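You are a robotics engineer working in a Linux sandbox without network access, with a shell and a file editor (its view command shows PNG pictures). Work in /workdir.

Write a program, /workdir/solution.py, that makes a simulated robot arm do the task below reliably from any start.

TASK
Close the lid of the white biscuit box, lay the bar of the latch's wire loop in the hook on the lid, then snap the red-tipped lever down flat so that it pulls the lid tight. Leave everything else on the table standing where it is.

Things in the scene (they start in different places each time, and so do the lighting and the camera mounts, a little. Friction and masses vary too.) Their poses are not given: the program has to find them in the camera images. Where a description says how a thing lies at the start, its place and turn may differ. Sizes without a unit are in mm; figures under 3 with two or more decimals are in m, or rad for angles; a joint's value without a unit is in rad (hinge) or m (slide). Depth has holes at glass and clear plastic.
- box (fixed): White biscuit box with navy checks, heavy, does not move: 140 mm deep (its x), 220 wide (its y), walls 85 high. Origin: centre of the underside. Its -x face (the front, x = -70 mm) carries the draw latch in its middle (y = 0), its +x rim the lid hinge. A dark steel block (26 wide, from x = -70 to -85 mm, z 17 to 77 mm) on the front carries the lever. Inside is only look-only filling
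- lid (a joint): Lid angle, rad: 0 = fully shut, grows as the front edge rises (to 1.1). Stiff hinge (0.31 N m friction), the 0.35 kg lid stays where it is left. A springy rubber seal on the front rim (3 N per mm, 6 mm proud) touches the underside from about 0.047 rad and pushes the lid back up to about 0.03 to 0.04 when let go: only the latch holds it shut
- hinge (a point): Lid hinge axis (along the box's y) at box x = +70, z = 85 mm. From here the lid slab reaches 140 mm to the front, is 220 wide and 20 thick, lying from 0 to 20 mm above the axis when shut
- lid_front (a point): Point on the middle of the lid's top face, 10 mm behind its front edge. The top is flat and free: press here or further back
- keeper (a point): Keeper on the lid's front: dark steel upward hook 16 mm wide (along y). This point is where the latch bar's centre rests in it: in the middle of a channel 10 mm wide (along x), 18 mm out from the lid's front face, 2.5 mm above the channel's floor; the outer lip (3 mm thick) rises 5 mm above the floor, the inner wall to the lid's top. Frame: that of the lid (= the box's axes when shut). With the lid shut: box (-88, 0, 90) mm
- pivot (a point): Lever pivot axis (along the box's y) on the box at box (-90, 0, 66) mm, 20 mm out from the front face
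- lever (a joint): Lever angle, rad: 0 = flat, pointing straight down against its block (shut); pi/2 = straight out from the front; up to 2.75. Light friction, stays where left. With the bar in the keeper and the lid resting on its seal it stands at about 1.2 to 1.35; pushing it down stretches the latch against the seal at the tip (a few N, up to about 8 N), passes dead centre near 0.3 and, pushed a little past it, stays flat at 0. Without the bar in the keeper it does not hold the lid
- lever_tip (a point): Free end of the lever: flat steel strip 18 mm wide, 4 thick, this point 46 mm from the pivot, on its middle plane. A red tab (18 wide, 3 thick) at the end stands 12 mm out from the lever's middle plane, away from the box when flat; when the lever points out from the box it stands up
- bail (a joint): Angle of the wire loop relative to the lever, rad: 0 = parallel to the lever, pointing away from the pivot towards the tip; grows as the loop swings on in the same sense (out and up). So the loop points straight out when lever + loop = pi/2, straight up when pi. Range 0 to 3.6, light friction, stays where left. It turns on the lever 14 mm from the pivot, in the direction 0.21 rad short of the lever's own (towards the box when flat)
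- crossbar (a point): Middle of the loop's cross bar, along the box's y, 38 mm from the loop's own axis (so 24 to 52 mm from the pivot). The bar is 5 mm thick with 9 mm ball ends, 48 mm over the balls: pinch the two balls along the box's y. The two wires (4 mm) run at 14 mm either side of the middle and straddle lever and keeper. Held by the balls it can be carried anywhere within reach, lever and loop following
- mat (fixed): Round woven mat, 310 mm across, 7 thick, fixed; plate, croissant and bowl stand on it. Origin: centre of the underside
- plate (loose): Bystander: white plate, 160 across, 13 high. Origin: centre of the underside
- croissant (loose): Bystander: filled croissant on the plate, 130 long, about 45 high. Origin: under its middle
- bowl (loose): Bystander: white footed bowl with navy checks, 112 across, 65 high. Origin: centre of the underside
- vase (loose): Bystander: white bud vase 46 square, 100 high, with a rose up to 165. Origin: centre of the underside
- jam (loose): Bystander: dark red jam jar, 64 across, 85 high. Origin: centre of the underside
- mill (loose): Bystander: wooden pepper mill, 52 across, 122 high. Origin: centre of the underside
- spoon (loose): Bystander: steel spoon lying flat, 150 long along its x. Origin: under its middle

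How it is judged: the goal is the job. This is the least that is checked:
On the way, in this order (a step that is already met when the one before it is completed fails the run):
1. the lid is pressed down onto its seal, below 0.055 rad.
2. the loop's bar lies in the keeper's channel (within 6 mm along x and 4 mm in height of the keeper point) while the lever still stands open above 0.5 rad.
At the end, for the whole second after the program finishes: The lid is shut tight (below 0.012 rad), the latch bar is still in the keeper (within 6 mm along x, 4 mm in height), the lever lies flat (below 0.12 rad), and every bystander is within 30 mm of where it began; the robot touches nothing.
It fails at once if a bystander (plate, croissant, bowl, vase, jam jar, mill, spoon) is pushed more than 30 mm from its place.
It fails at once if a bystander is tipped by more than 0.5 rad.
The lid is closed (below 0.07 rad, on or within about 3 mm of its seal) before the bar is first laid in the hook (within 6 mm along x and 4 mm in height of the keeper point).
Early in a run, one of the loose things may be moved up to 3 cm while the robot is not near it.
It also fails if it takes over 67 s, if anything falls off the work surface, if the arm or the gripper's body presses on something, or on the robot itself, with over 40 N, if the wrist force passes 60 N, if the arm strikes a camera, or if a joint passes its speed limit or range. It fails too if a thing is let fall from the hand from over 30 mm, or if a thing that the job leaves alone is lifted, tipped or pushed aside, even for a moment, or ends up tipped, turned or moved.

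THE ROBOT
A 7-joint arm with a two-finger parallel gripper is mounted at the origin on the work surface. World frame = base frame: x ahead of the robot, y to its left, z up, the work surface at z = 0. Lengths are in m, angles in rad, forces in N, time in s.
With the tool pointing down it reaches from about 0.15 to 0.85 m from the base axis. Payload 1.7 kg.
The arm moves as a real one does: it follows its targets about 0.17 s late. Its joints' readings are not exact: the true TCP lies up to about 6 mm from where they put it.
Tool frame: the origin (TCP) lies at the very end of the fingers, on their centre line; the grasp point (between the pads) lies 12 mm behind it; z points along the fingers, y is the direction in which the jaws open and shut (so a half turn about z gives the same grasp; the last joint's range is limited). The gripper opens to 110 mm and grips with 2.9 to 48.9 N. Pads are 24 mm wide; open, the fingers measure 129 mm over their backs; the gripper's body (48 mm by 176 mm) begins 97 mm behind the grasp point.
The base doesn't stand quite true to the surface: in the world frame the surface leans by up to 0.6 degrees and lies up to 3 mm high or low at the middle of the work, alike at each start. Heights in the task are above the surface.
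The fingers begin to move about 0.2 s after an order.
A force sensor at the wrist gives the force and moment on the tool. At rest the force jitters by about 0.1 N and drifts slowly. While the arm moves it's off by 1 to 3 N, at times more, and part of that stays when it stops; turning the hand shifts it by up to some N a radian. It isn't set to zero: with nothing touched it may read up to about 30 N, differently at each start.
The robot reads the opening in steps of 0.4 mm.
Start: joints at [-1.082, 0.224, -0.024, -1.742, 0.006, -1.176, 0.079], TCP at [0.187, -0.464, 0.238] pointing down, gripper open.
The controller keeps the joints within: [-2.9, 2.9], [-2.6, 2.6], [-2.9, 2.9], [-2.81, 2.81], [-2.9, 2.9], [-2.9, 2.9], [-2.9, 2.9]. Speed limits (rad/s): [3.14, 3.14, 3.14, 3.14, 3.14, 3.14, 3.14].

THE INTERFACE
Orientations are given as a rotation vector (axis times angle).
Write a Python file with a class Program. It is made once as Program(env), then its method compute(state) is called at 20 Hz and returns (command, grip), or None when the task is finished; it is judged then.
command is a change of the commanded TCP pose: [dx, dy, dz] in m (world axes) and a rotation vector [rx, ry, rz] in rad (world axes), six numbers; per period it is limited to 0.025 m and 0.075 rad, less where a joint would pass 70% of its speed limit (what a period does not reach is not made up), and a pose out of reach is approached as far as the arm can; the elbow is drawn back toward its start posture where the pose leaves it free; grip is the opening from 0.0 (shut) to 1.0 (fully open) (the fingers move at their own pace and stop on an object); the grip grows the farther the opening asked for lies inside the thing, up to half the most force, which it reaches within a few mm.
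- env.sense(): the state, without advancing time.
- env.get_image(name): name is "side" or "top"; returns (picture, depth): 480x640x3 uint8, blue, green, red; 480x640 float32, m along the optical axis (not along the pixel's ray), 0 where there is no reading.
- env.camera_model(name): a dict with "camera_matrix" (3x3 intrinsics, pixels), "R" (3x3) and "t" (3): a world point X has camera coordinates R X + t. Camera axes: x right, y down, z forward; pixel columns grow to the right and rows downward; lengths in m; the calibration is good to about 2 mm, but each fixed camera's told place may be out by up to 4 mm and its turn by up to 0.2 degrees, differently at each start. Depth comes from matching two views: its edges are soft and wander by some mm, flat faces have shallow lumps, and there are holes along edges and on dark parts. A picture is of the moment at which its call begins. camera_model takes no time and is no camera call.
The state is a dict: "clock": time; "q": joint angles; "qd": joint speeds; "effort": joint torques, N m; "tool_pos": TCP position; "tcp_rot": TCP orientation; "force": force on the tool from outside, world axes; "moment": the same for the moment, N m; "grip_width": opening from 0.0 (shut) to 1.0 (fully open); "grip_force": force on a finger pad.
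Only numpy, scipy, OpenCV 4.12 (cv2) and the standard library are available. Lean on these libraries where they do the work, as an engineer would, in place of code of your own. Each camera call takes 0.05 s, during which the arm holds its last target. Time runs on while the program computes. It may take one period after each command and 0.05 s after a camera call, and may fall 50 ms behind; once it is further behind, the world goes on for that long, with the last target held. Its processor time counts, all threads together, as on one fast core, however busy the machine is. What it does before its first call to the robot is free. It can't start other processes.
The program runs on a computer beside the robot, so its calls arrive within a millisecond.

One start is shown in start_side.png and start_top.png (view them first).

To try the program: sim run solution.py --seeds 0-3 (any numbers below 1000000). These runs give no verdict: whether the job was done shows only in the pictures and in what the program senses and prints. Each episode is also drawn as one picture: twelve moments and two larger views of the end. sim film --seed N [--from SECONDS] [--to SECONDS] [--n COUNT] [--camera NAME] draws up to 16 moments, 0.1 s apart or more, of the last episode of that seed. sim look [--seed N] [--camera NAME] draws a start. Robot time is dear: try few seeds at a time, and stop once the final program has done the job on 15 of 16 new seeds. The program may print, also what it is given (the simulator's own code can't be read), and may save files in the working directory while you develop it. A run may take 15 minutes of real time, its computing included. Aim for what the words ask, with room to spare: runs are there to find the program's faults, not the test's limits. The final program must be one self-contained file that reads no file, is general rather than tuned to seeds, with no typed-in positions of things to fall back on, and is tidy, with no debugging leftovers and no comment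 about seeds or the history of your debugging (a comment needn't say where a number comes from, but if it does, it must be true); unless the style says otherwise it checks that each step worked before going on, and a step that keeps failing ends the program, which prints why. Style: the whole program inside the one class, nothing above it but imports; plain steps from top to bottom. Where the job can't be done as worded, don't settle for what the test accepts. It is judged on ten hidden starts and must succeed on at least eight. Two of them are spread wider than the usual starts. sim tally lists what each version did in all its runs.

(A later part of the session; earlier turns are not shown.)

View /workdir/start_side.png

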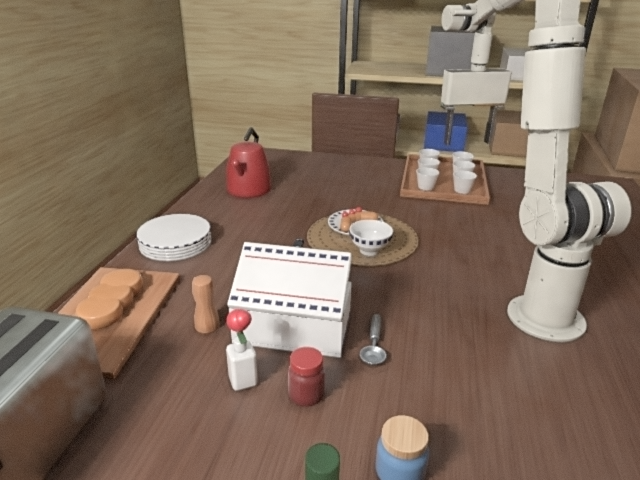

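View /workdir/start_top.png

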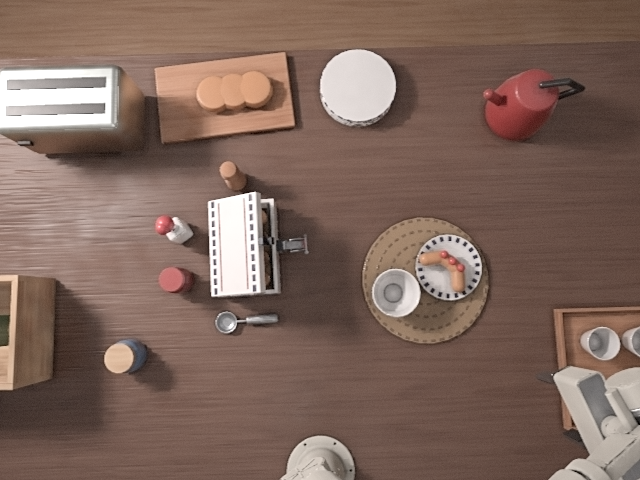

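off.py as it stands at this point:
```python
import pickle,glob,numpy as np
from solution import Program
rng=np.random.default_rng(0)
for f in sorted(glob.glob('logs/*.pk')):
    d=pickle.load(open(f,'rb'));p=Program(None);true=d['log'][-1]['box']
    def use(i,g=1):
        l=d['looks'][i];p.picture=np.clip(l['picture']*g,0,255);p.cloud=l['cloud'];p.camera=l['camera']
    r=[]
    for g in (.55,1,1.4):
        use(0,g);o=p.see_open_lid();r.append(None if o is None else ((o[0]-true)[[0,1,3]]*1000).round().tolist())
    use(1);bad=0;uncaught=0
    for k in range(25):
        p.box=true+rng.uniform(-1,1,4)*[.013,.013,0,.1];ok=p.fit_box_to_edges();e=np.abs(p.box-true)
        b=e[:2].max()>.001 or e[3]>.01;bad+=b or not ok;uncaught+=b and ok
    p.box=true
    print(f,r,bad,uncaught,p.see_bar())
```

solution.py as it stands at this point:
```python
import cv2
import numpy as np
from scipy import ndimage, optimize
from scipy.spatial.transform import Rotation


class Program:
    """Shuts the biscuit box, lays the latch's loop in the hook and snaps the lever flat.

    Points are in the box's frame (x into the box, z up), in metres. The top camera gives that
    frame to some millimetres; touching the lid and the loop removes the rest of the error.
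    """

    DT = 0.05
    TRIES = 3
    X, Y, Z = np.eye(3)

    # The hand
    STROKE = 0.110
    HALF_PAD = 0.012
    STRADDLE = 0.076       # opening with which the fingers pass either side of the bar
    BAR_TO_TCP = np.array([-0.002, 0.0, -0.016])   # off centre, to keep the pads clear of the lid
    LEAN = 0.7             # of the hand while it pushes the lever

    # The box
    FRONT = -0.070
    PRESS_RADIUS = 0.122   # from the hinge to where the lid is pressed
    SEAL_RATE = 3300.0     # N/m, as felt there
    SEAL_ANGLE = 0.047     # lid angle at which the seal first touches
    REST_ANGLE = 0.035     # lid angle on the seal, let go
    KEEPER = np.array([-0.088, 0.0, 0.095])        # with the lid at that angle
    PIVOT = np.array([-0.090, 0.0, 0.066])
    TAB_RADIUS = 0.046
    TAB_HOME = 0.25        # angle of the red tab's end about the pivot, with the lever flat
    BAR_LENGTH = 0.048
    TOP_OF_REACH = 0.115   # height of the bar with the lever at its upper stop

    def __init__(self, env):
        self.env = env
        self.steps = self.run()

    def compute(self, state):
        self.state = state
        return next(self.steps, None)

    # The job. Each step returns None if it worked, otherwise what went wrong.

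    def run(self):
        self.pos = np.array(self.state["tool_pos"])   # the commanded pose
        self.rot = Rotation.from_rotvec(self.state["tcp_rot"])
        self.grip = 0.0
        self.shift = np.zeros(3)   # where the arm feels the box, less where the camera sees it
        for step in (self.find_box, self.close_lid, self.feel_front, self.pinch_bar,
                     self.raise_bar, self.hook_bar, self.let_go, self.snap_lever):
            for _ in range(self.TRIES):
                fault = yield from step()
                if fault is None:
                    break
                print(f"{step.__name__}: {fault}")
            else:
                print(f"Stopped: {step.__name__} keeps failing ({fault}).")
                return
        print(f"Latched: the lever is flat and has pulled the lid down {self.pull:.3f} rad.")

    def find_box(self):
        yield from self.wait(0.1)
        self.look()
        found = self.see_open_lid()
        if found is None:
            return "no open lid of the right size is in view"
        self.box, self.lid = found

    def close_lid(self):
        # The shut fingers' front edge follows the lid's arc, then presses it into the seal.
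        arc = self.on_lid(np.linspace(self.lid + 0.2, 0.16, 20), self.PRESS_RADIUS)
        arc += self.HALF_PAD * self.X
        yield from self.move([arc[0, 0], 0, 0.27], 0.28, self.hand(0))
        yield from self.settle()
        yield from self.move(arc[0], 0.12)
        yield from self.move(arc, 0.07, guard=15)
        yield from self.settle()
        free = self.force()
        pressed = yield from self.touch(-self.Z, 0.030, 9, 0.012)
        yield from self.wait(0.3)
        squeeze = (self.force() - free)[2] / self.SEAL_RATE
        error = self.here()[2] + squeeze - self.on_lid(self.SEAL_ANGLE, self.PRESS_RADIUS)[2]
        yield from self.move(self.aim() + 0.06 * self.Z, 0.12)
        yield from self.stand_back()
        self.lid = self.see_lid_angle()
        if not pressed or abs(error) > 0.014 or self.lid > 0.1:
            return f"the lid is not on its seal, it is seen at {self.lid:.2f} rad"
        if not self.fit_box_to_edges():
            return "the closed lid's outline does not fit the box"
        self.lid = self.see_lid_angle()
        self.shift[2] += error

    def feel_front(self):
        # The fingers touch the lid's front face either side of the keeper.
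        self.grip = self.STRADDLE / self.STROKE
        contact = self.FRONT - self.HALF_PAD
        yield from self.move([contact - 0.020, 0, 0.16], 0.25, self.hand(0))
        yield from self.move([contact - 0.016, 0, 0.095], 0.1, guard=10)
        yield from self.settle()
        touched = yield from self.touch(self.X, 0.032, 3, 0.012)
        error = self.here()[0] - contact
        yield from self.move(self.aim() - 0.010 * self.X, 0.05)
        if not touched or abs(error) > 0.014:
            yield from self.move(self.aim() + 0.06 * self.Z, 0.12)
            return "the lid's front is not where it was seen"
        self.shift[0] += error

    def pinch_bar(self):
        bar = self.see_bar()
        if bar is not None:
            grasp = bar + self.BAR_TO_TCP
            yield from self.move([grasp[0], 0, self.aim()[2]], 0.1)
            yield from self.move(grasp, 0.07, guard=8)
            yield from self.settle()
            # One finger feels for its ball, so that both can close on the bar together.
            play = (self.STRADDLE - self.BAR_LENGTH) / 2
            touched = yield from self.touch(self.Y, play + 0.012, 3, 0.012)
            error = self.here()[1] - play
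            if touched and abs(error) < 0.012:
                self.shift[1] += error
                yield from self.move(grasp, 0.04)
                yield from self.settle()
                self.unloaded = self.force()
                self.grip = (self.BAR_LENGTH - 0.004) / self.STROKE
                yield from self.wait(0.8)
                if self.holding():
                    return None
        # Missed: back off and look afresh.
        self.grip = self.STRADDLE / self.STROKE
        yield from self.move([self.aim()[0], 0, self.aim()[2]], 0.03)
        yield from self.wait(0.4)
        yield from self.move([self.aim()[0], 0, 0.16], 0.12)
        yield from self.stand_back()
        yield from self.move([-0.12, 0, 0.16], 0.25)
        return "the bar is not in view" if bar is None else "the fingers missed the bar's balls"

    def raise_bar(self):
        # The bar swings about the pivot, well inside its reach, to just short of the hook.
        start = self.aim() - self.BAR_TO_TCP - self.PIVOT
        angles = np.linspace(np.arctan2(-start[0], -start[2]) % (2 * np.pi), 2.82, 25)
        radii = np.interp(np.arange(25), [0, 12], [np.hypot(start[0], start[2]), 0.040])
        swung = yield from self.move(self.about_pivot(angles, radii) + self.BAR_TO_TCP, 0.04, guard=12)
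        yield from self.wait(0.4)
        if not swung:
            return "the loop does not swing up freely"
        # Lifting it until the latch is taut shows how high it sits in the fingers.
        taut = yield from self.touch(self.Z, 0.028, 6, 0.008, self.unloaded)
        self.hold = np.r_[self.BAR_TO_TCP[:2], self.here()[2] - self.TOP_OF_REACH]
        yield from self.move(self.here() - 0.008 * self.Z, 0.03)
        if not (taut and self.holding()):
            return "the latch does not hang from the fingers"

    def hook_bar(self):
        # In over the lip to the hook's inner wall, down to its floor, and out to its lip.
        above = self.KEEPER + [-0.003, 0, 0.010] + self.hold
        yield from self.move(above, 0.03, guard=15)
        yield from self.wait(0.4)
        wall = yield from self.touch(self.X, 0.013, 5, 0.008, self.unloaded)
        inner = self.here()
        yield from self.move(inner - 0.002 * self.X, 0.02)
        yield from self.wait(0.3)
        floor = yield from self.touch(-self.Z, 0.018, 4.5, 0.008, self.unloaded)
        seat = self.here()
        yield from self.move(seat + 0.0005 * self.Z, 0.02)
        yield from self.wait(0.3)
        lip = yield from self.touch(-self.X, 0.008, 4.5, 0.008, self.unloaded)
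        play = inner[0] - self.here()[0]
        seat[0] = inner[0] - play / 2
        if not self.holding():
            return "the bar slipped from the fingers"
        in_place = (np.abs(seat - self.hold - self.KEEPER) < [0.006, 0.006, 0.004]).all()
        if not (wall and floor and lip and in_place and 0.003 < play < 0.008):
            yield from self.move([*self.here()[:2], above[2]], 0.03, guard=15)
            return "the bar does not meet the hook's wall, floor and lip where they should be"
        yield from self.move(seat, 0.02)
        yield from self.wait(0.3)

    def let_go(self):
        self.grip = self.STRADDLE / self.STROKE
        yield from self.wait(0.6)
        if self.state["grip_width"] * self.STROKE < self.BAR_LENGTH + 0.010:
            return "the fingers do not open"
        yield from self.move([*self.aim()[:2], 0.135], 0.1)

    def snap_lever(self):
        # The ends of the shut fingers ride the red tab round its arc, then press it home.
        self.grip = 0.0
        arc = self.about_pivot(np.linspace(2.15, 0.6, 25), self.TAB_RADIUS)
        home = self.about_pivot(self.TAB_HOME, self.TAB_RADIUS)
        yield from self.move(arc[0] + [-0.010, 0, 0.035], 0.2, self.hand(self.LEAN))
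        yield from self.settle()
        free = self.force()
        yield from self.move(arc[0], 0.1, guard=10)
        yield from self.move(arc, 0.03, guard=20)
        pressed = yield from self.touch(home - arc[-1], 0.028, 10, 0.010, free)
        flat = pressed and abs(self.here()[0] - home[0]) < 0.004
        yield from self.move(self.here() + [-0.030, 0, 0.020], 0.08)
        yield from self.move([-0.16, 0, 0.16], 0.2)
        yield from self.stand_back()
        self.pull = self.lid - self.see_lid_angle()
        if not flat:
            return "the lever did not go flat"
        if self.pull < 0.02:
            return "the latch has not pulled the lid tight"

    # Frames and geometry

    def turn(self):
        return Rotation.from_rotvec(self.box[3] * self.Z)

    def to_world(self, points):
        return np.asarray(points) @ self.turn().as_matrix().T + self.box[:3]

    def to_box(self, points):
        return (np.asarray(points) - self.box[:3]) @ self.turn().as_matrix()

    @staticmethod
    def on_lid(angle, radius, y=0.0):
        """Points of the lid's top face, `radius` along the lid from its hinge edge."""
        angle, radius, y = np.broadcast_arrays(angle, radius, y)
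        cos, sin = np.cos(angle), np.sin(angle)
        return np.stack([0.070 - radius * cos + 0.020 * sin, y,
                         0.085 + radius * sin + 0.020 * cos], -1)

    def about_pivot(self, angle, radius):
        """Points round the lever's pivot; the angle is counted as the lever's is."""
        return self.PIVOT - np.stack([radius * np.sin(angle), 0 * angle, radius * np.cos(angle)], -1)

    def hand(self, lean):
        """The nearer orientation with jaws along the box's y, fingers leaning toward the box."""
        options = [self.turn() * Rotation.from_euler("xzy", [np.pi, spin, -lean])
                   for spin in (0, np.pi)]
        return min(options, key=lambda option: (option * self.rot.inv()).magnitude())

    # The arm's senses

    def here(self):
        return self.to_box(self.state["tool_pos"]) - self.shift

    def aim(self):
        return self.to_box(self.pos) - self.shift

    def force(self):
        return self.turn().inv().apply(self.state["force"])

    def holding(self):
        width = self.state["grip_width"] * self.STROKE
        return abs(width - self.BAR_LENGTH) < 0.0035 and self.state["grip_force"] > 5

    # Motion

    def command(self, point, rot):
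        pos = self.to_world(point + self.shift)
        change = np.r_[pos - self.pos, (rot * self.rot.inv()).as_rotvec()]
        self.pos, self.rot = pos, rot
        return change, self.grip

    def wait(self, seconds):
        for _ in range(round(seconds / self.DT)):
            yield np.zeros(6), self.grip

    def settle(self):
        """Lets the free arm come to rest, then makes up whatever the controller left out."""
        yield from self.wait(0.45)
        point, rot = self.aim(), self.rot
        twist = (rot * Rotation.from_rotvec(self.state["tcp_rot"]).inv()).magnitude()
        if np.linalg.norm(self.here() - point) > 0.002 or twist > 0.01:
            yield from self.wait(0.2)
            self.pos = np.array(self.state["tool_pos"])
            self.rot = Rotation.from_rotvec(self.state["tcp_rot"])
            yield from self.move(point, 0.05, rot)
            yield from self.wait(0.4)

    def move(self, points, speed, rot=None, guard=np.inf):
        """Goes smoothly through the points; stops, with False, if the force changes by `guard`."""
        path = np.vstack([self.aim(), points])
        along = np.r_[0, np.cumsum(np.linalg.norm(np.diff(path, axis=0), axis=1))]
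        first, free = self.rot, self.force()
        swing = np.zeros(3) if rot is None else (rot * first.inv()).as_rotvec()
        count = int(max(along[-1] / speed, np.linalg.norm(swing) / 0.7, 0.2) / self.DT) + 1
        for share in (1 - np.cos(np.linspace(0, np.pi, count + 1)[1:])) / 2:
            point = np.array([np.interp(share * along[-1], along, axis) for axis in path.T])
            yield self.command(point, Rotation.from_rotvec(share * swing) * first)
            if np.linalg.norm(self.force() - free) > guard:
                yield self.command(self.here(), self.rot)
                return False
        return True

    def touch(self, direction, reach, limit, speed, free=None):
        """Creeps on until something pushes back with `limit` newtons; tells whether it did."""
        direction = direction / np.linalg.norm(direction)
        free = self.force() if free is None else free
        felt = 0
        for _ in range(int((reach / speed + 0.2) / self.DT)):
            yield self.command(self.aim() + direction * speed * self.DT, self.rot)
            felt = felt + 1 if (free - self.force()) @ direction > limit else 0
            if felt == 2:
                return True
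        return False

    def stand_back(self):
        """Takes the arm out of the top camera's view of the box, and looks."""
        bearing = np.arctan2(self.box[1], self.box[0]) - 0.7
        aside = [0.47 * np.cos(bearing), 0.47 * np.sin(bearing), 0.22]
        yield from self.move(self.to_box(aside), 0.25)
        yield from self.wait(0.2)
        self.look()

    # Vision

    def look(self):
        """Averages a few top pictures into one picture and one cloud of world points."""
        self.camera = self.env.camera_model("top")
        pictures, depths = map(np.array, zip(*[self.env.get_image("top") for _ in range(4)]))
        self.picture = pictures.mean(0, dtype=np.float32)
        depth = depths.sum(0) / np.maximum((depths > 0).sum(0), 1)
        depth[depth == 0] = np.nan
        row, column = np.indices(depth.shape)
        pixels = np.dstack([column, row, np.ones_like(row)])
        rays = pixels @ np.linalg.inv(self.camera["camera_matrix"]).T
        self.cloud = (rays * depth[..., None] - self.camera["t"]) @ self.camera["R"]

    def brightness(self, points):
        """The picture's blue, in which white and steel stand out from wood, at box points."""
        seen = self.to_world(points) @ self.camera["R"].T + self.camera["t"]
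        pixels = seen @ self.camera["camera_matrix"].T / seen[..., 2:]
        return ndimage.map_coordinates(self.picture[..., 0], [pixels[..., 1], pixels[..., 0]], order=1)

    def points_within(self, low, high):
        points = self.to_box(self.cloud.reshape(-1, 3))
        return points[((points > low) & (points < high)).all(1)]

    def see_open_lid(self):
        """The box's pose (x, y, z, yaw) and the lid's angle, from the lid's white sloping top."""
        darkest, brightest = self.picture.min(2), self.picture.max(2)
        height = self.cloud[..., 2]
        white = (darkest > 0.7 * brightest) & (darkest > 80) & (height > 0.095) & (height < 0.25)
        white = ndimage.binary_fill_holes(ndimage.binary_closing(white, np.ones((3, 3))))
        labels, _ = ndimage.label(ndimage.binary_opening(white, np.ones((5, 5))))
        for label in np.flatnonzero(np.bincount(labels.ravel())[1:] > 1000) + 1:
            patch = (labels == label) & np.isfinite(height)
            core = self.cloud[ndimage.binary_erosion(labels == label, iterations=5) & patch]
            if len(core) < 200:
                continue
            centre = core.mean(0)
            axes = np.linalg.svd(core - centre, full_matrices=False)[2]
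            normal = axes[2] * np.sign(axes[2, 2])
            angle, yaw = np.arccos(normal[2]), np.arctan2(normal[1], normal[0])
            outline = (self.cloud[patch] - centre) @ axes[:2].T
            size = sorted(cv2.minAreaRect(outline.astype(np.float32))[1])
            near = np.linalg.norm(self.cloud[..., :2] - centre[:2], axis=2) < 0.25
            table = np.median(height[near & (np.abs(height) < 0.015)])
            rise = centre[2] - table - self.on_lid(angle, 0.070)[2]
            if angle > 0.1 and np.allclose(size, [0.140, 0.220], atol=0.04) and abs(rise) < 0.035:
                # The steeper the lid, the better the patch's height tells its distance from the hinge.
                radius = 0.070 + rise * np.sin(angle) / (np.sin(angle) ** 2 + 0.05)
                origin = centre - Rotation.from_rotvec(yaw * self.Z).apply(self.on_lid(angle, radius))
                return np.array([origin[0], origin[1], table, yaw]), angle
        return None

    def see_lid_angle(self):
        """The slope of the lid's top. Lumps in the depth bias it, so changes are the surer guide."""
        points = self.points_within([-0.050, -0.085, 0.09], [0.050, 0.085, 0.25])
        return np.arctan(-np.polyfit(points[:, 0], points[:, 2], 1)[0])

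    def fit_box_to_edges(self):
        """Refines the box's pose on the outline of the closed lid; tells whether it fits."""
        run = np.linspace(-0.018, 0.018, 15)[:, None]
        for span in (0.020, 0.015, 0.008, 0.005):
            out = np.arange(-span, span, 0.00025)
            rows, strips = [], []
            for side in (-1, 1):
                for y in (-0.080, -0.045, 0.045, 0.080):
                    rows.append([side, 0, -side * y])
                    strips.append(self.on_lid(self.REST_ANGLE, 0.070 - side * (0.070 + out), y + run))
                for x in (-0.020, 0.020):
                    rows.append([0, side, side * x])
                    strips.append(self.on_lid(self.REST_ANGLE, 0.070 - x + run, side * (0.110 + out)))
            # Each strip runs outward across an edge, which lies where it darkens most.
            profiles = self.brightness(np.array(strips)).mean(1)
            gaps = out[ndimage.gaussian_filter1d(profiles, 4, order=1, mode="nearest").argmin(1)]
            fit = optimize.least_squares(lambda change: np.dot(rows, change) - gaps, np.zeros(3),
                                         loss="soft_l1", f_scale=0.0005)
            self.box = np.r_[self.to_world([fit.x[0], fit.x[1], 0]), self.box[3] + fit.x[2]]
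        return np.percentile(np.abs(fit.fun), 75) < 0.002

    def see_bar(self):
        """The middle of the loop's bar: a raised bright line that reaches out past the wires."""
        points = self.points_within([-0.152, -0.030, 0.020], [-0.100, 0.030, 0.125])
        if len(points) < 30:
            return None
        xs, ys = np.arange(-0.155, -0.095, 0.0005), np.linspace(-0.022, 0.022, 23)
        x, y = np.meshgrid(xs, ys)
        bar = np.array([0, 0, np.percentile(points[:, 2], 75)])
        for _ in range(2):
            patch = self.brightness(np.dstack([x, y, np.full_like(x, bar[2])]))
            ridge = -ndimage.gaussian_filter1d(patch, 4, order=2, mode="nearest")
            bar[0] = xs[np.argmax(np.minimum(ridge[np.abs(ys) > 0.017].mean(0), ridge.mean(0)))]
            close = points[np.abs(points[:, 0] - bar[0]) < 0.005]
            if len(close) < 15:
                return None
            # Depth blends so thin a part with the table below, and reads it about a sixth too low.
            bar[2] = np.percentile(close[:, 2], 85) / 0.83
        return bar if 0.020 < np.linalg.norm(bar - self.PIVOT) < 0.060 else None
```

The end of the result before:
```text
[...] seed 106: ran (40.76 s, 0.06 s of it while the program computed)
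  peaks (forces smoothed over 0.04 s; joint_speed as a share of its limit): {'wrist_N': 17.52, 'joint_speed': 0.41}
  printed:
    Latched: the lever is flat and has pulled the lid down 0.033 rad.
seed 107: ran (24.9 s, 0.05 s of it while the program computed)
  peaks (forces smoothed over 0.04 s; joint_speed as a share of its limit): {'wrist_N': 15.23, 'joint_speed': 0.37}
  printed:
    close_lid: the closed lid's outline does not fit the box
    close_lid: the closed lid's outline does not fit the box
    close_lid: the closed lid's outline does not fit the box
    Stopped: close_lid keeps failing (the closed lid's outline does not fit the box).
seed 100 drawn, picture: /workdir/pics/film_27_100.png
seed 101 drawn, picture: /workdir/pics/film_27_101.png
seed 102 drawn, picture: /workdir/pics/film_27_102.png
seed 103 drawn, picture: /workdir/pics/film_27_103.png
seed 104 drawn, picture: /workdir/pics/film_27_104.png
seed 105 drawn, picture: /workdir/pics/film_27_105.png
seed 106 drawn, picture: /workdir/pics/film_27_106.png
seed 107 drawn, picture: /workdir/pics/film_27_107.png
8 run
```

```bash
cd /workdir; cat solution.py tail.py - > dev.py <<'E'
    def run(s):
        s.pos = np.array(s.state["tool_pos"]); s.rot = Rotation.from_rotvec(s.state["tcp_rot"]); s.grip=0.; s.shift=np.zeros(3)
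        yield from s.find_box(); print(s.box,s.lid)
        print((yield from s.close_lid()), s.box)
E
sim run dev.py --seeds 100,104,107 | grep -v drawn
cat > off2.py <<'E'
import pickle,glob,os,numpy as np,cv2
from solution import Program
ims=[]
for f in sorted(glob.glob('logs/*.pk'),key=os.path.getmtime)[-3:]:
    d=pickle.load(open(f,'rb'));p=Program(None);p.box=d['log'][-1]['box']
    l=d['looks'][1];p.picture=l['picture'];p.cloud=l['cloud'];p.camera=l['camera']
    X,Y=np.meshgrid(np.arange(-.16,.1,.0004),np.arange(-.14,.14,.0004))
    im=cv2.cvtColor(p.brightness(np.dstack([X,Y,0*X+.108])).astype('u1'),cv2.COLOR_GRAY2BGR)
    cv2.rectangle(im,(225,75),(575,625),(0,0,255));ims.append(im)
cv2.imwrite('a.png',np.hstack(ims))
E
python3 off2.py
```

View /workdir/a.png

```text
seed 100: ran (11.22 s, 0.07 s of it while the program computed)
  peaks (forces smoothed over 0.04 s; joint_speed as a share of its limit): {'wrist_N': 15.29, 'joint_speed': 0.46}
  printed:
    tag 40950
    [ 6.26578681e-01  3.09451633e-02 -5.72086026e-04  1.22720262e+00] 0.793926254155124
    the closed lid's outline does not fit the box [ 6.27978779e-01  3.43695664e-02 -5.72086026e-04  1.23225608e+00]
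seed 104: ran (11.11 s, 0.06 s of it while the program computed)
  peaks (forces smoothed over 0.04 s; joint_speed as a share of its limit): {'wrist_N': 14.69, 'joint_speed': 0.45}
  printed:
    tag 5972
    [0.63429657 0.02962705 0.00290953 1.29553937] 0.5303582848560671
    the closed lid's outline does not fit the box [0.6353966  0.0351271  0.00290953 1.29791929]
seed 107: ran (10.46 s, 0.06 s of it while the program computed)
  peaks (forces smoothed over 0.04 s; joint_speed as a share of its limit): {'wrist_N': 15.22, 'joint_speed': 0.37}
  printed:
    tag 2991
    [ 0.57844155  0.06295183 -0.00490496  1.73168305] 0.5795927591063607
    the closed lid's outline does not fit the box [ 0.57768823  0.06654672 -0.00490496  1.75023605]
3 run
```

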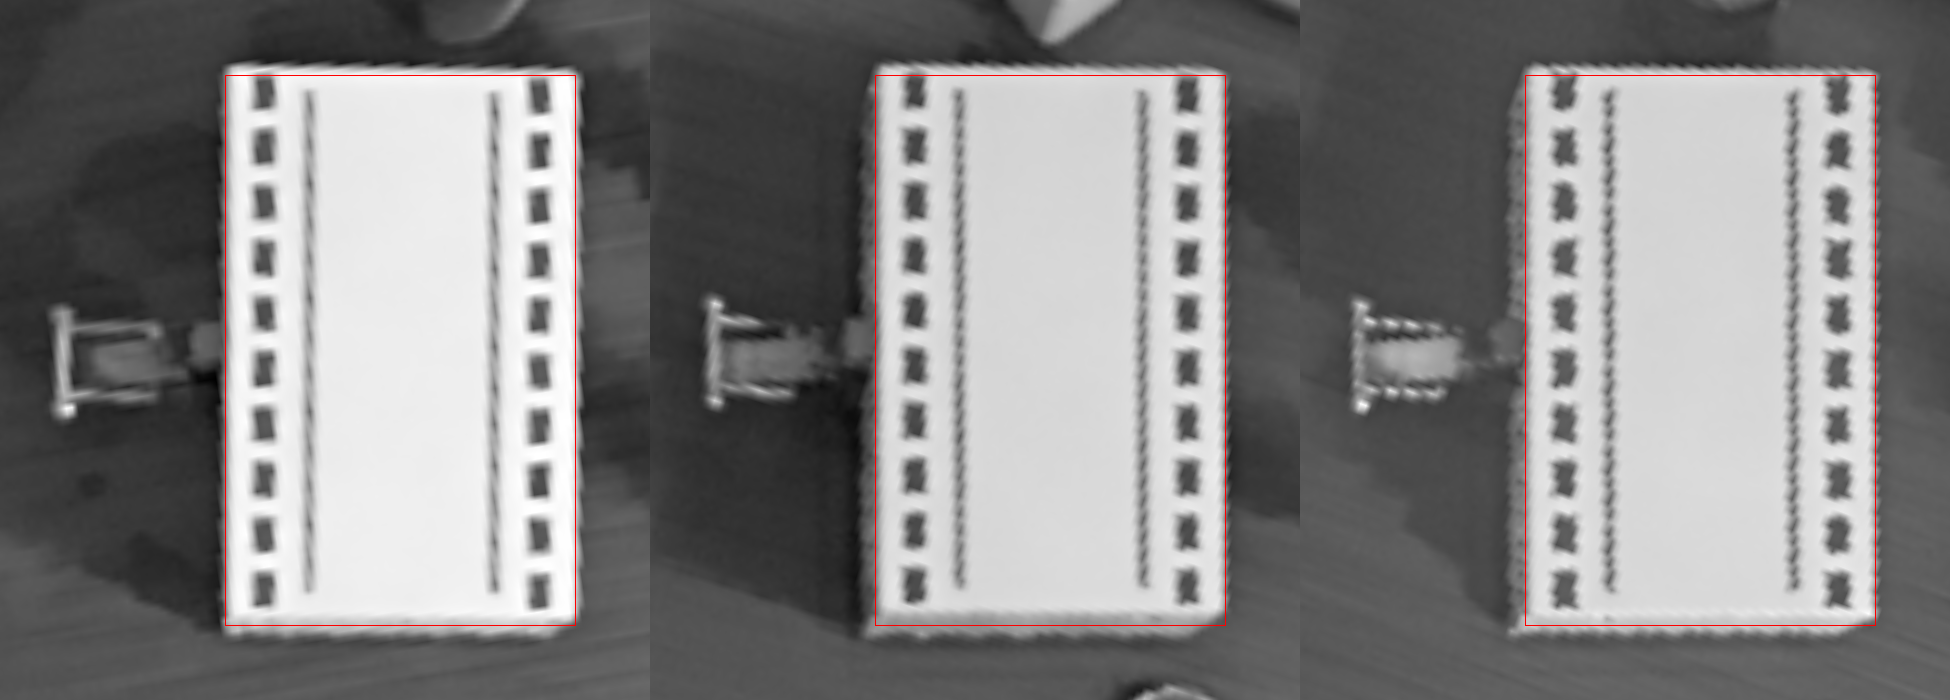

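```bash
cd /workdir; python3 - <<'E'
s=open('solution.py').read()
def r(a,b):
    global s
    assert a in s,a
    s=s.replace(a,b)
r("""        for span in (0.020, 0.015, 0.008, 0.005):
""","""        eye = self.to_box(-self.camera["t"] @ self.camera["R"])
        for span in (0.020, 0.015, 0.009, 0.005):
""")
r("""            for side in (-1, 1):
                for y in (-0.080, -0.045, 0.045, 0.080):
                    rows.append([side, 0, -side * y])
                    strips.append(self.on_lid(self.REST_ANGLE, 0.070 - side * (0.070 + out), y + run))
                for x in (-0.020, 0.020):
                    rows.append([0, side, side * x])
                    strips.append(self.on_lid(self.REST_ANGLE, 0.070 - x + run, side * (0.110 + out)))
""","""            # A wall in view can be as white as the lid, so the fine passes leave out its edge.
            rough = span > 0.010
            for side in (-1, 1):
                if rough or side * eye[0] < 0.070:
                    for y in (-0.080, -0.045, 0.045, 0.080):
                        rows.append([side, 0, -side * y])
                        strips.append(self.on_lid(self.REST_ANGLE, 0.070 - side * (0.070 + out), y + run))
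                if rough or side * eye[1] < 0.110:
                    for x in (-0.020, 0.020):
                        rows.append([0, side, side * x])
                        strips.append(self.on_lid(self.REST_ANGLE, 0.070 - x + run, side * (0.110 + out)))
""")
open('solution.py','w').write(s)
s=open('off.py').read()
s=s.replace("use(1);bad=0","use(1);p.box=true.copy();print(p.fit_box_to_edges(),((p.box-true)*1000).round(1));true=p.box.copy();bad=0")
open('off.py','w').write(s)
E
python3 off.py; sed -i "s/l=d\['looks'\]\[1\];\(.*\)/l=d['looks'][1];\1;p.fit_box_to_edges()/" off2.py; python3 off2.py
```

View /workdir/a.png

```text
True [-0.1 -0.4  0.  -1.5]
logs/15999.pk [[-1.0, -7.0, 1.0], [-1.0, -7.0, 1.0], [-1.0, -7.0, 1.0]] 0 0 [-0.1375      0.          0.06765197]
True [ 0.1  0.   0.  -0.2]
logs/17034.pk [[-2.0, -1.0, -3.0], [-2.0, -1.0, -3.0], [-1.0, -1.0, -4.0]] 0 0 [-0.136       0.          0.07856801]
True [-0.6 -0.6  0.   1.8]
logs/18954.pk [[-4.0, -6.0, 3.0], [-2.0, -5.0, 3.0], [-2.0, -5.0, 3.0]] 0 0 [-0.1355      0.          0.07320594]
True [ 0.   0.   0.  -0.3]
logs/2013.pk [[-2.0, -2.0, 12.0], [-2.0, -2.0, 12.0], [-2.0, -2.0, 11.0]] 0 0 [-0.1385      0.          0.07290248]
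True [3.1 0.5 0.  1.2]
logs/2991.pk [[0.0, -4.0, -18.0], [1.0, -4.0, -19.0], [1.0, -4.0, -18.0]] 0 0 [-0.1375      0.          0.05148707]
True [ 2.5 -1.3  0.  -1.1]
logs/40950.pk [[-2.0, -3.0, -4.0], [-1.0, -3.0, -5.0], [-1.0, -3.0, -5.0]] 0 0 [-0.136       0.          0.07352813]
True [ 0.1 -0.2  0.  -1.1]
logs/41004.pk [[-2.0, -3.0, -3.0], [-2.0, -3.0, -4.0], [-2.0, -3.0, -4.0]] 0 0 [-0.136      0.         0.0672534]
True [-0.2 -0.1  0.   0. ]
logs/4967.pk [[-1.0, -2.0, -8.0], [-2.0, -3.0, -8.0], [-2.0, -3.0, -8.0]] 0 0 [-0.1365     0.         0.0695069]
True [ 3.2 -1.3  0.  -1.2]
logs/5972.pk [[-2.0, -5.0, -3.0], [-1.0, -5.0, -2.0], [-1.0, -6.0, -3.0]] 0 0 [-0.1345      0.          0.07680004]
True [ 0.4  0.1  0.  -0.8]
logs/7958.pk [[-4.0, -5.0, -15.0], [-3.0, -5.0, -15.0], [-4.0, -5.0, -15.0]] 0 0 [-0.139       0.          0.06419202]
```

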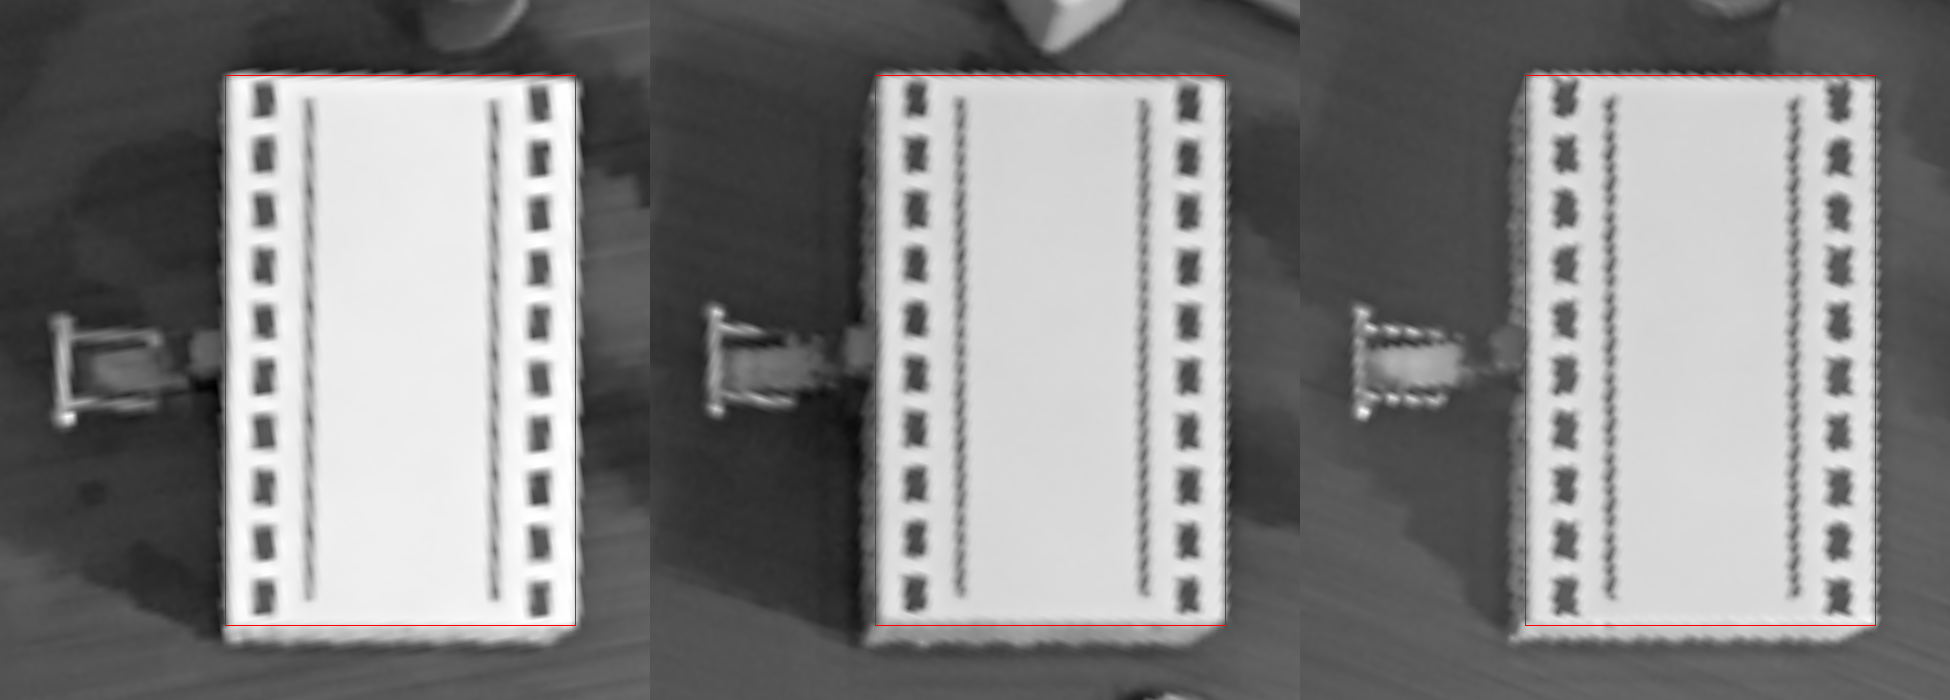

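```bash
cd /workdir; python3 - <<'E'
s=open('solution.py').read()
def r(a,b):
    global s
    assert a in s,a
    s=s.replace(a,b)
r("""so the fine passes leave out its edge.
            rough = span > 0.010
""","""so its edge is left out.
""")
r("rough or ","")
r("(0.020, 0.015, 0.009, 0.005)","(0.020, 0.015, 0.005)")
open('solution.py','w').write(s)
E
python3 off.py; sed -i 's/use(1);p.box=true.copy()/use(1,1.3);p.box=true.copy()/' off.py; python3 off.py | grep -o '\]\] .*'
```

```text
True [-0.1 -0.3  0.  -2.2]
logs/15999.pk [[-1.0, -7.0, 1.0], [-1.0, -7.0, 1.0], [-1.0, -7.0, 1.0]] 0 0 [-0.1375      0.          0.06783844]
True [0.1 0.  0.  0.1]
logs/17034.pk [[-2.0, -1.0, -3.0], [-2.0, -1.0, -3.0], [-1.0, -1.0, -4.0]] 0 0 [-0.136       0.          0.07851133]
True [-0.6 -0.6  0.   1.8]
logs/18954.pk [[-4.0, -6.0, 3.0], [-2.0, -5.0, 3.0], [-2.0, -5.0, 3.0]] 0 0 [-0.1355      0.          0.07320594]
True [-0.  -0.   0.   0.5]
logs/2013.pk [[-2.0, -2.0, 12.0], [-2.0, -2.0, 12.0], [-2.0, -2.0, 11.0]] 0 0 [-0.1385      0.          0.07290248]
True [3.1 0.5 0.  0.8]
logs/2991.pk [[0.0, -4.0, -18.0], [1.0, -4.0, -19.0], [1.0, -4.0, -18.0]] 0 0 [-0.1375      0.          0.05148707]
True [ 2.6 -1.3  0.  -1.4]
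logs/40950.pk [[-2.0, -3.0, -4.0], [-1.0, -3.0, -5.0], [-1.0, -3.0, -5.0]] 0 0 [-0.136       0.          0.07352813]
True [ 0.  -0.3  0.  -1. ]
logs/41004.pk [[-2.0, -3.0, -3.0], [-2.0, -3.0, -4.0], [-2.0, -3.0, -4.0]] 0 0 [-0.136      0.         0.0672534]
True [-0.2 -0.1  0.  -0.2]
logs/4967.pk [[-1.0, -2.0, -8.0], [-2.0, -3.0, -8.0], [-2.0, -3.0, -8.0]] 0 0 [-0.1365      0.          0.06949973]
True [ 3.3 -1.2  0.  -0.9]
logs/5972.pk [[-2.0, -5.0, -3.0], [-1.0, -5.0, -2.0], [-1.0, -6.0, -3.0]] 0 0 [-0.1345      0.          0.07680004]
True [ 0.4  0.2  0.  -0.7]
logs/7958.pk [[-4.0, -5.0, -15.0], [-3.0, -5.0, -15.0], [-4.0, -5.0, -15.0]] 0 0 [-0.139       0.          0.06419202]
]] 0 0 [-0.1375      0.          0.06822827]
]] 0 0 [-0.1365      0.          0.07856801]
]] 0 0 [-0.136       0.          0.07327017]
]] 0 0 [-0.1385      0.          0.07294827]
]] 2 2 [-0.1375      0.          0.05148707]
]] 0 0 [-0.1365      0.          0.07352813]
]] 0 0 [-0.136       0.          0.06722584]
]] 0 0 [-0.1365      0.          0.06946838]
]] 0 0 [-0.1345      0.          0.07699028]
]] 0 0 [-0.139       0.          0.06419202]
```

```bash
cd /workdir; sim run solution.py --seeds 107,200-207 | grep -v -e drawn -e printed
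```

```text
seed 107: ran (40.11 s, 0.06 s of it while the program computed)
  peaks (forces smoothed over 0.04 s; joint_speed as a share of its limit): {'wrist_N': 15.22, 'joint_speed': 0.37}
    Latched: the lever is flat and has pulled the lid down 0.037 rad.
seed 200: ran (39.15 s, 0.05 s of it while the program computed)
  peaks (forces smoothed over 0.04 s; joint_speed as a share of its limit): {'wrist_N': 18.17, 'joint_speed': 0.52}
    Latched: the lever is flat and has pulled the lid down 0.031 rad.
seed 201: ran (40.63 s, 0.07 s of it while the program computed)
  peaks (forces smoothed over 0.04 s; joint_speed as a share of its limit): {'wrist_N': 17.76, 'joint_speed': 0.4}
    Latched: the lever is flat and has pulled the lid down 0.037 rad.
seed 202: ran (38.93 s, 0.08 s of it while the program computed)
  peaks (forces smoothed over 0.04 s; joint_speed as a share of its limit): {'wrist_N': 15.73, 'joint_speed': 0.39}
    Latched: the lever is flat and has pulled the lid down 0.041 rad.
seed 203: ran (38.65 s)
  peaks (forces smoothed over 0.04 s; joint_speed as a share of its limit): {'wrist_N': 17.21, 'joint_speed': 0.43}
    Latched: the lever is flat and has pulled the lid down 0.042 rad.
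seed 204: ran (40.7 s, 0.05 s of it while the program computed)
  peaks (forces smoothed over 0.04 s; joint_speed as a share of its limit): {'wrist_N': 18.13, 'joint_speed': 0.52}
    Latched: the lever is flat and has pulled the lid down 0.028 rad.
seed 205: ran (40.28 s, 0.07 s of it while the program computed)
  peaks (forces smoothed over 0.04 s; joint_speed as a share of its limit): {'wrist_N': 17.48, 'joint_speed': 0.44}
    Latched: the lever is flat and has pulled the lid down 0.037 rad.
seed 206: ran (38.96 s, 0.06 s of it while the program computed)
  peaks (forces smoothed over 0.04 s; joint_speed as a share of its limit): {'wrist_N': 17.56, 'joint_speed': 0.45}
    Latched: the lever is flat and has pulled the lid down 0.039 rad.
seed 207: ran (38.2 s)
  peaks (forces smoothed over 0.04 s; joint_speed as a share of its limit): {'wrist_N': 17.91, 'joint_speed': 0.41}
    Latched: the lever is flat and has pulled the lid down 0.042 rad.
9 run
```

```bash
cd /workdir; sim run solution.py --seeds 208-215 | grep -v -e drawn -e printed; sim tally; python3 - <<'E'
import cv2,glob,numpy as np
c=[]
for s in range(200,216):
    im=cv2.imread(glob.glob(f'pics/film_*_{s}.png')[-1])
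    c.append(cv2.resize(im[675+110:675+310,170:370],None,fx=2.3,fy=2.3,interpolation=cv2.INTER_CUBIC))
cv2.imwrite('a.png',np.vstack([np.hstack(c[i:i+4]) for i in range(0,16,4)]))
E
```

View /workdir/a.png

```text
seed 208: ran (39.88 s, 0.07 s of it while the program computed)
  peaks (forces smoothed over 0.04 s; joint_speed as a share of its limit): {'wrist_N': 18.38, 'joint_speed': 0.41}
    Latched: the lever is flat and has pulled the lid down 0.036 rad.
seed 209: ran (39.38 s, 0.07 s of it while the program computed)
  peaks (forces smoothed over 0.04 s; joint_speed as a share of its limit): {'wrist_N': 19.27, 'joint_speed': 0.48}
    Latched: the lever is flat and has pulled the lid down 0.038 rad.
seed 210: ran (40.33 s, 0.07 s of it while the program computed)
  peaks (forces smoothed over 0.04 s; joint_speed as a share of its limit): {'wrist_N': 16.97, 'joint_speed': 0.41}
    Latched: the lever is flat and has pulled the lid down 0.033 rad.
seed 211: ran (38.68 s, 0.07 s of it while the program computed)
  peaks (forces smoothed over 0.04 s; joint_speed as a share of its limit): {'wrist_N': 14.69, 'joint_speed': 0.39}
    Latched: the lever is flat and has pulled the lid down 0.030 rad.
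seed 212: ran (38.4 s)
  peaks (forces smoothed over 0.04 s; joint_speed as a share of its limit): {'wrist_N': 15.64, 'joint_speed': 0.38}
    Latched: the lever is flat and has pulled the lid down 0.035 rad.
seed 213: ran (37.6 s, 0.05 s of it while the program computed)
  peaks (forces smoothed over 0.04 s; joint_speed as a share of its limit): {'wrist_N': 18.07, 'joint_speed': 0.45}
    Latched: the lever is flat and has pulled the lid down 0.040 rad.
seed 214: ran (38.96 s, 0.06 s of it while the program computed)
  peaks (forces smoothed over 0.04 s; joint_speed as a share of its limit): {'wrist_N': 19.1, 'joint_speed': 0.38}
    Latched: the lever is flat and has pulled the lid down 0.034 rad.
seed 215: ran (39.27 s, 0.07 s of it while the program computed)
  peaks (forces smoothed over 0.04 s; joint_speed as a share of its limit): {'wrist_N': 15.33, 'joint_speed': 0.35}
    Latched: the lever is flat and has pulled the lid down 0.044 rad.
8 run
version 1, grab.py: 8 runs, on seeds 0-7; peak wrist force 0 N, highest fall 0 mm, largest shift of a thing to be left alone 0 mm
version 2, dev.py: 1 runs, on seeds 0; peak wrist force 35 N, highest fall 0 mm, largest shift of a thing to be left alone 0 mm
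version 3, dev.py: 1 runs, on seeds 0; peak wrist force 18 N, highest fall 0 mm, largest shift of a thing to be left alone 0 mm
version 4, dev.py: 1 runs, on seeds 0; peak wrist force 22 N, highest fall 0 mm, largest shift of a thing to be left alone 0 mm
version 5, dev.py: 1 runs, on seeds 0; peak wrist force 24 N, highest fall 0 mm, largest shift of a thing to be left alone 0 mm
version 6, dev.py: 6 runs, on seeds 1-6; peak wrist force 20 N, highest fall 0 mm, largest shift of a thing to be left alone 0 mm
version 7, dev.py: 1 runs, on seeds 7; peak wrist force 17 N, highest fall 0 mm, largest shift of a thing to be left alone 0 mm
version 8, solution.py: 8 runs, on seeds 100-107; peak wrist force 18 N, highest fall 0 mm, largest shift of a thing to be left alone 0 mm
version 9, dev.py: 3 runs, on seeds 100,104,107; peak wrist force 15 N, highest fall 0 mm, largest shift of a thing to be left alone 0 mm
version 10, solution.py as it stands: 17 runs, on seeds 107,200-215; peak wrist force 19 N, highest fall 0 mm, largest shift of a thing to be left alone 0 mm
```

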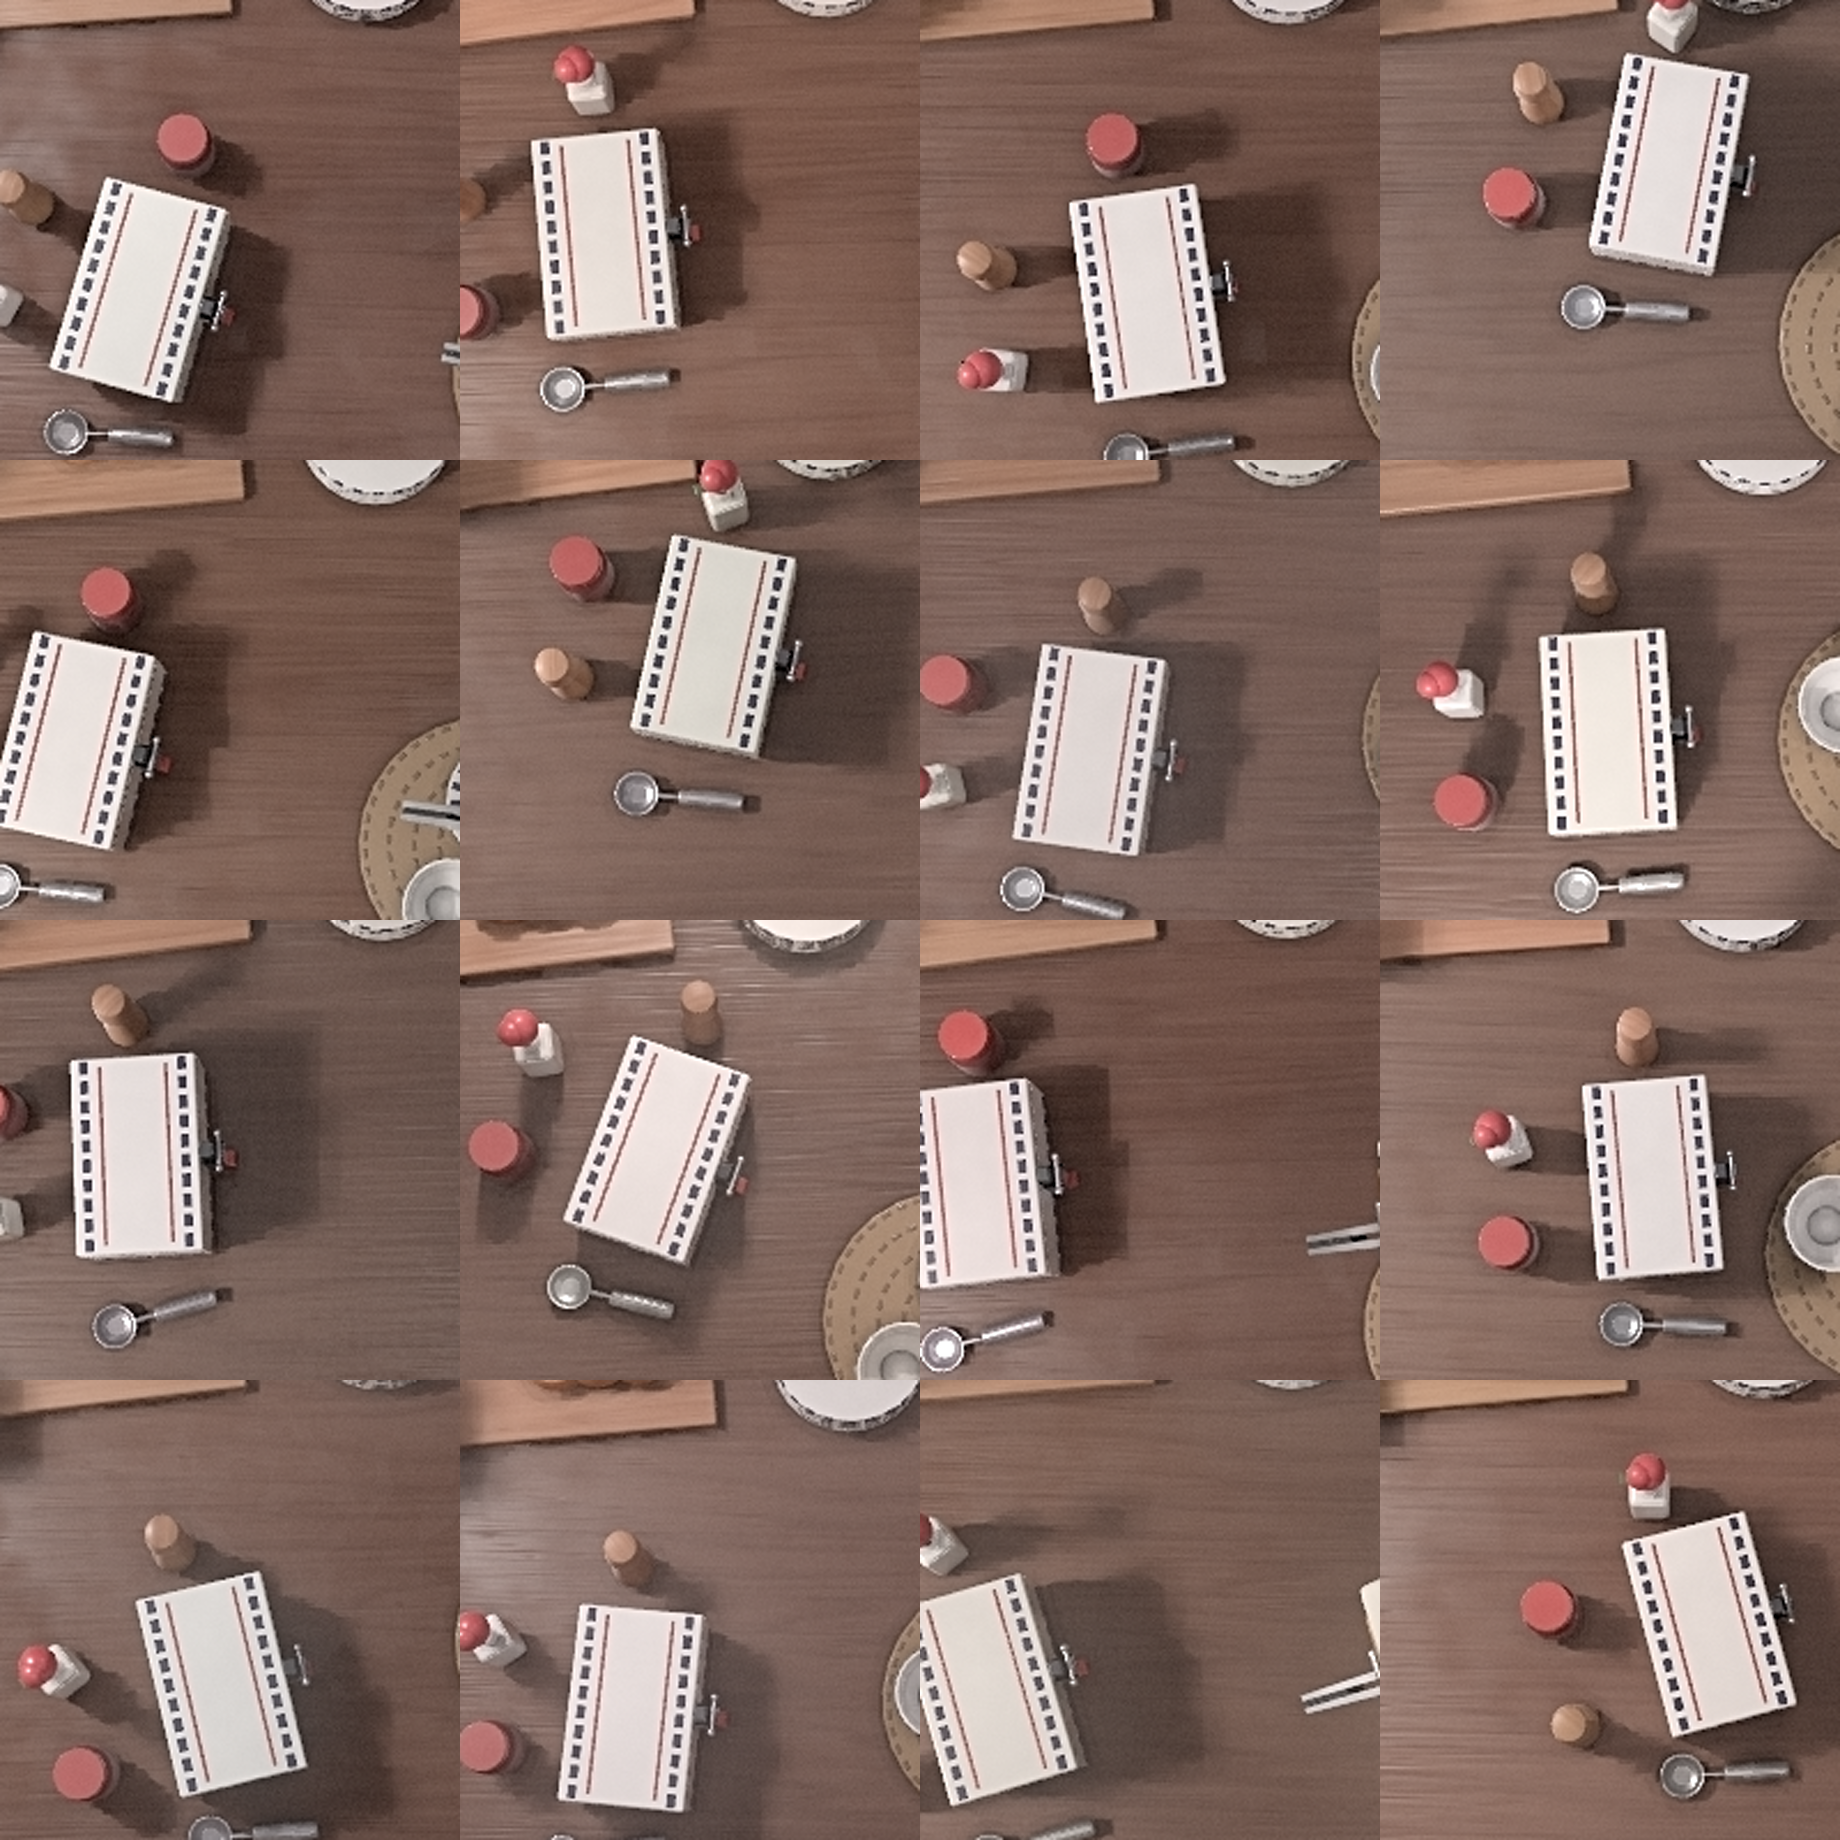

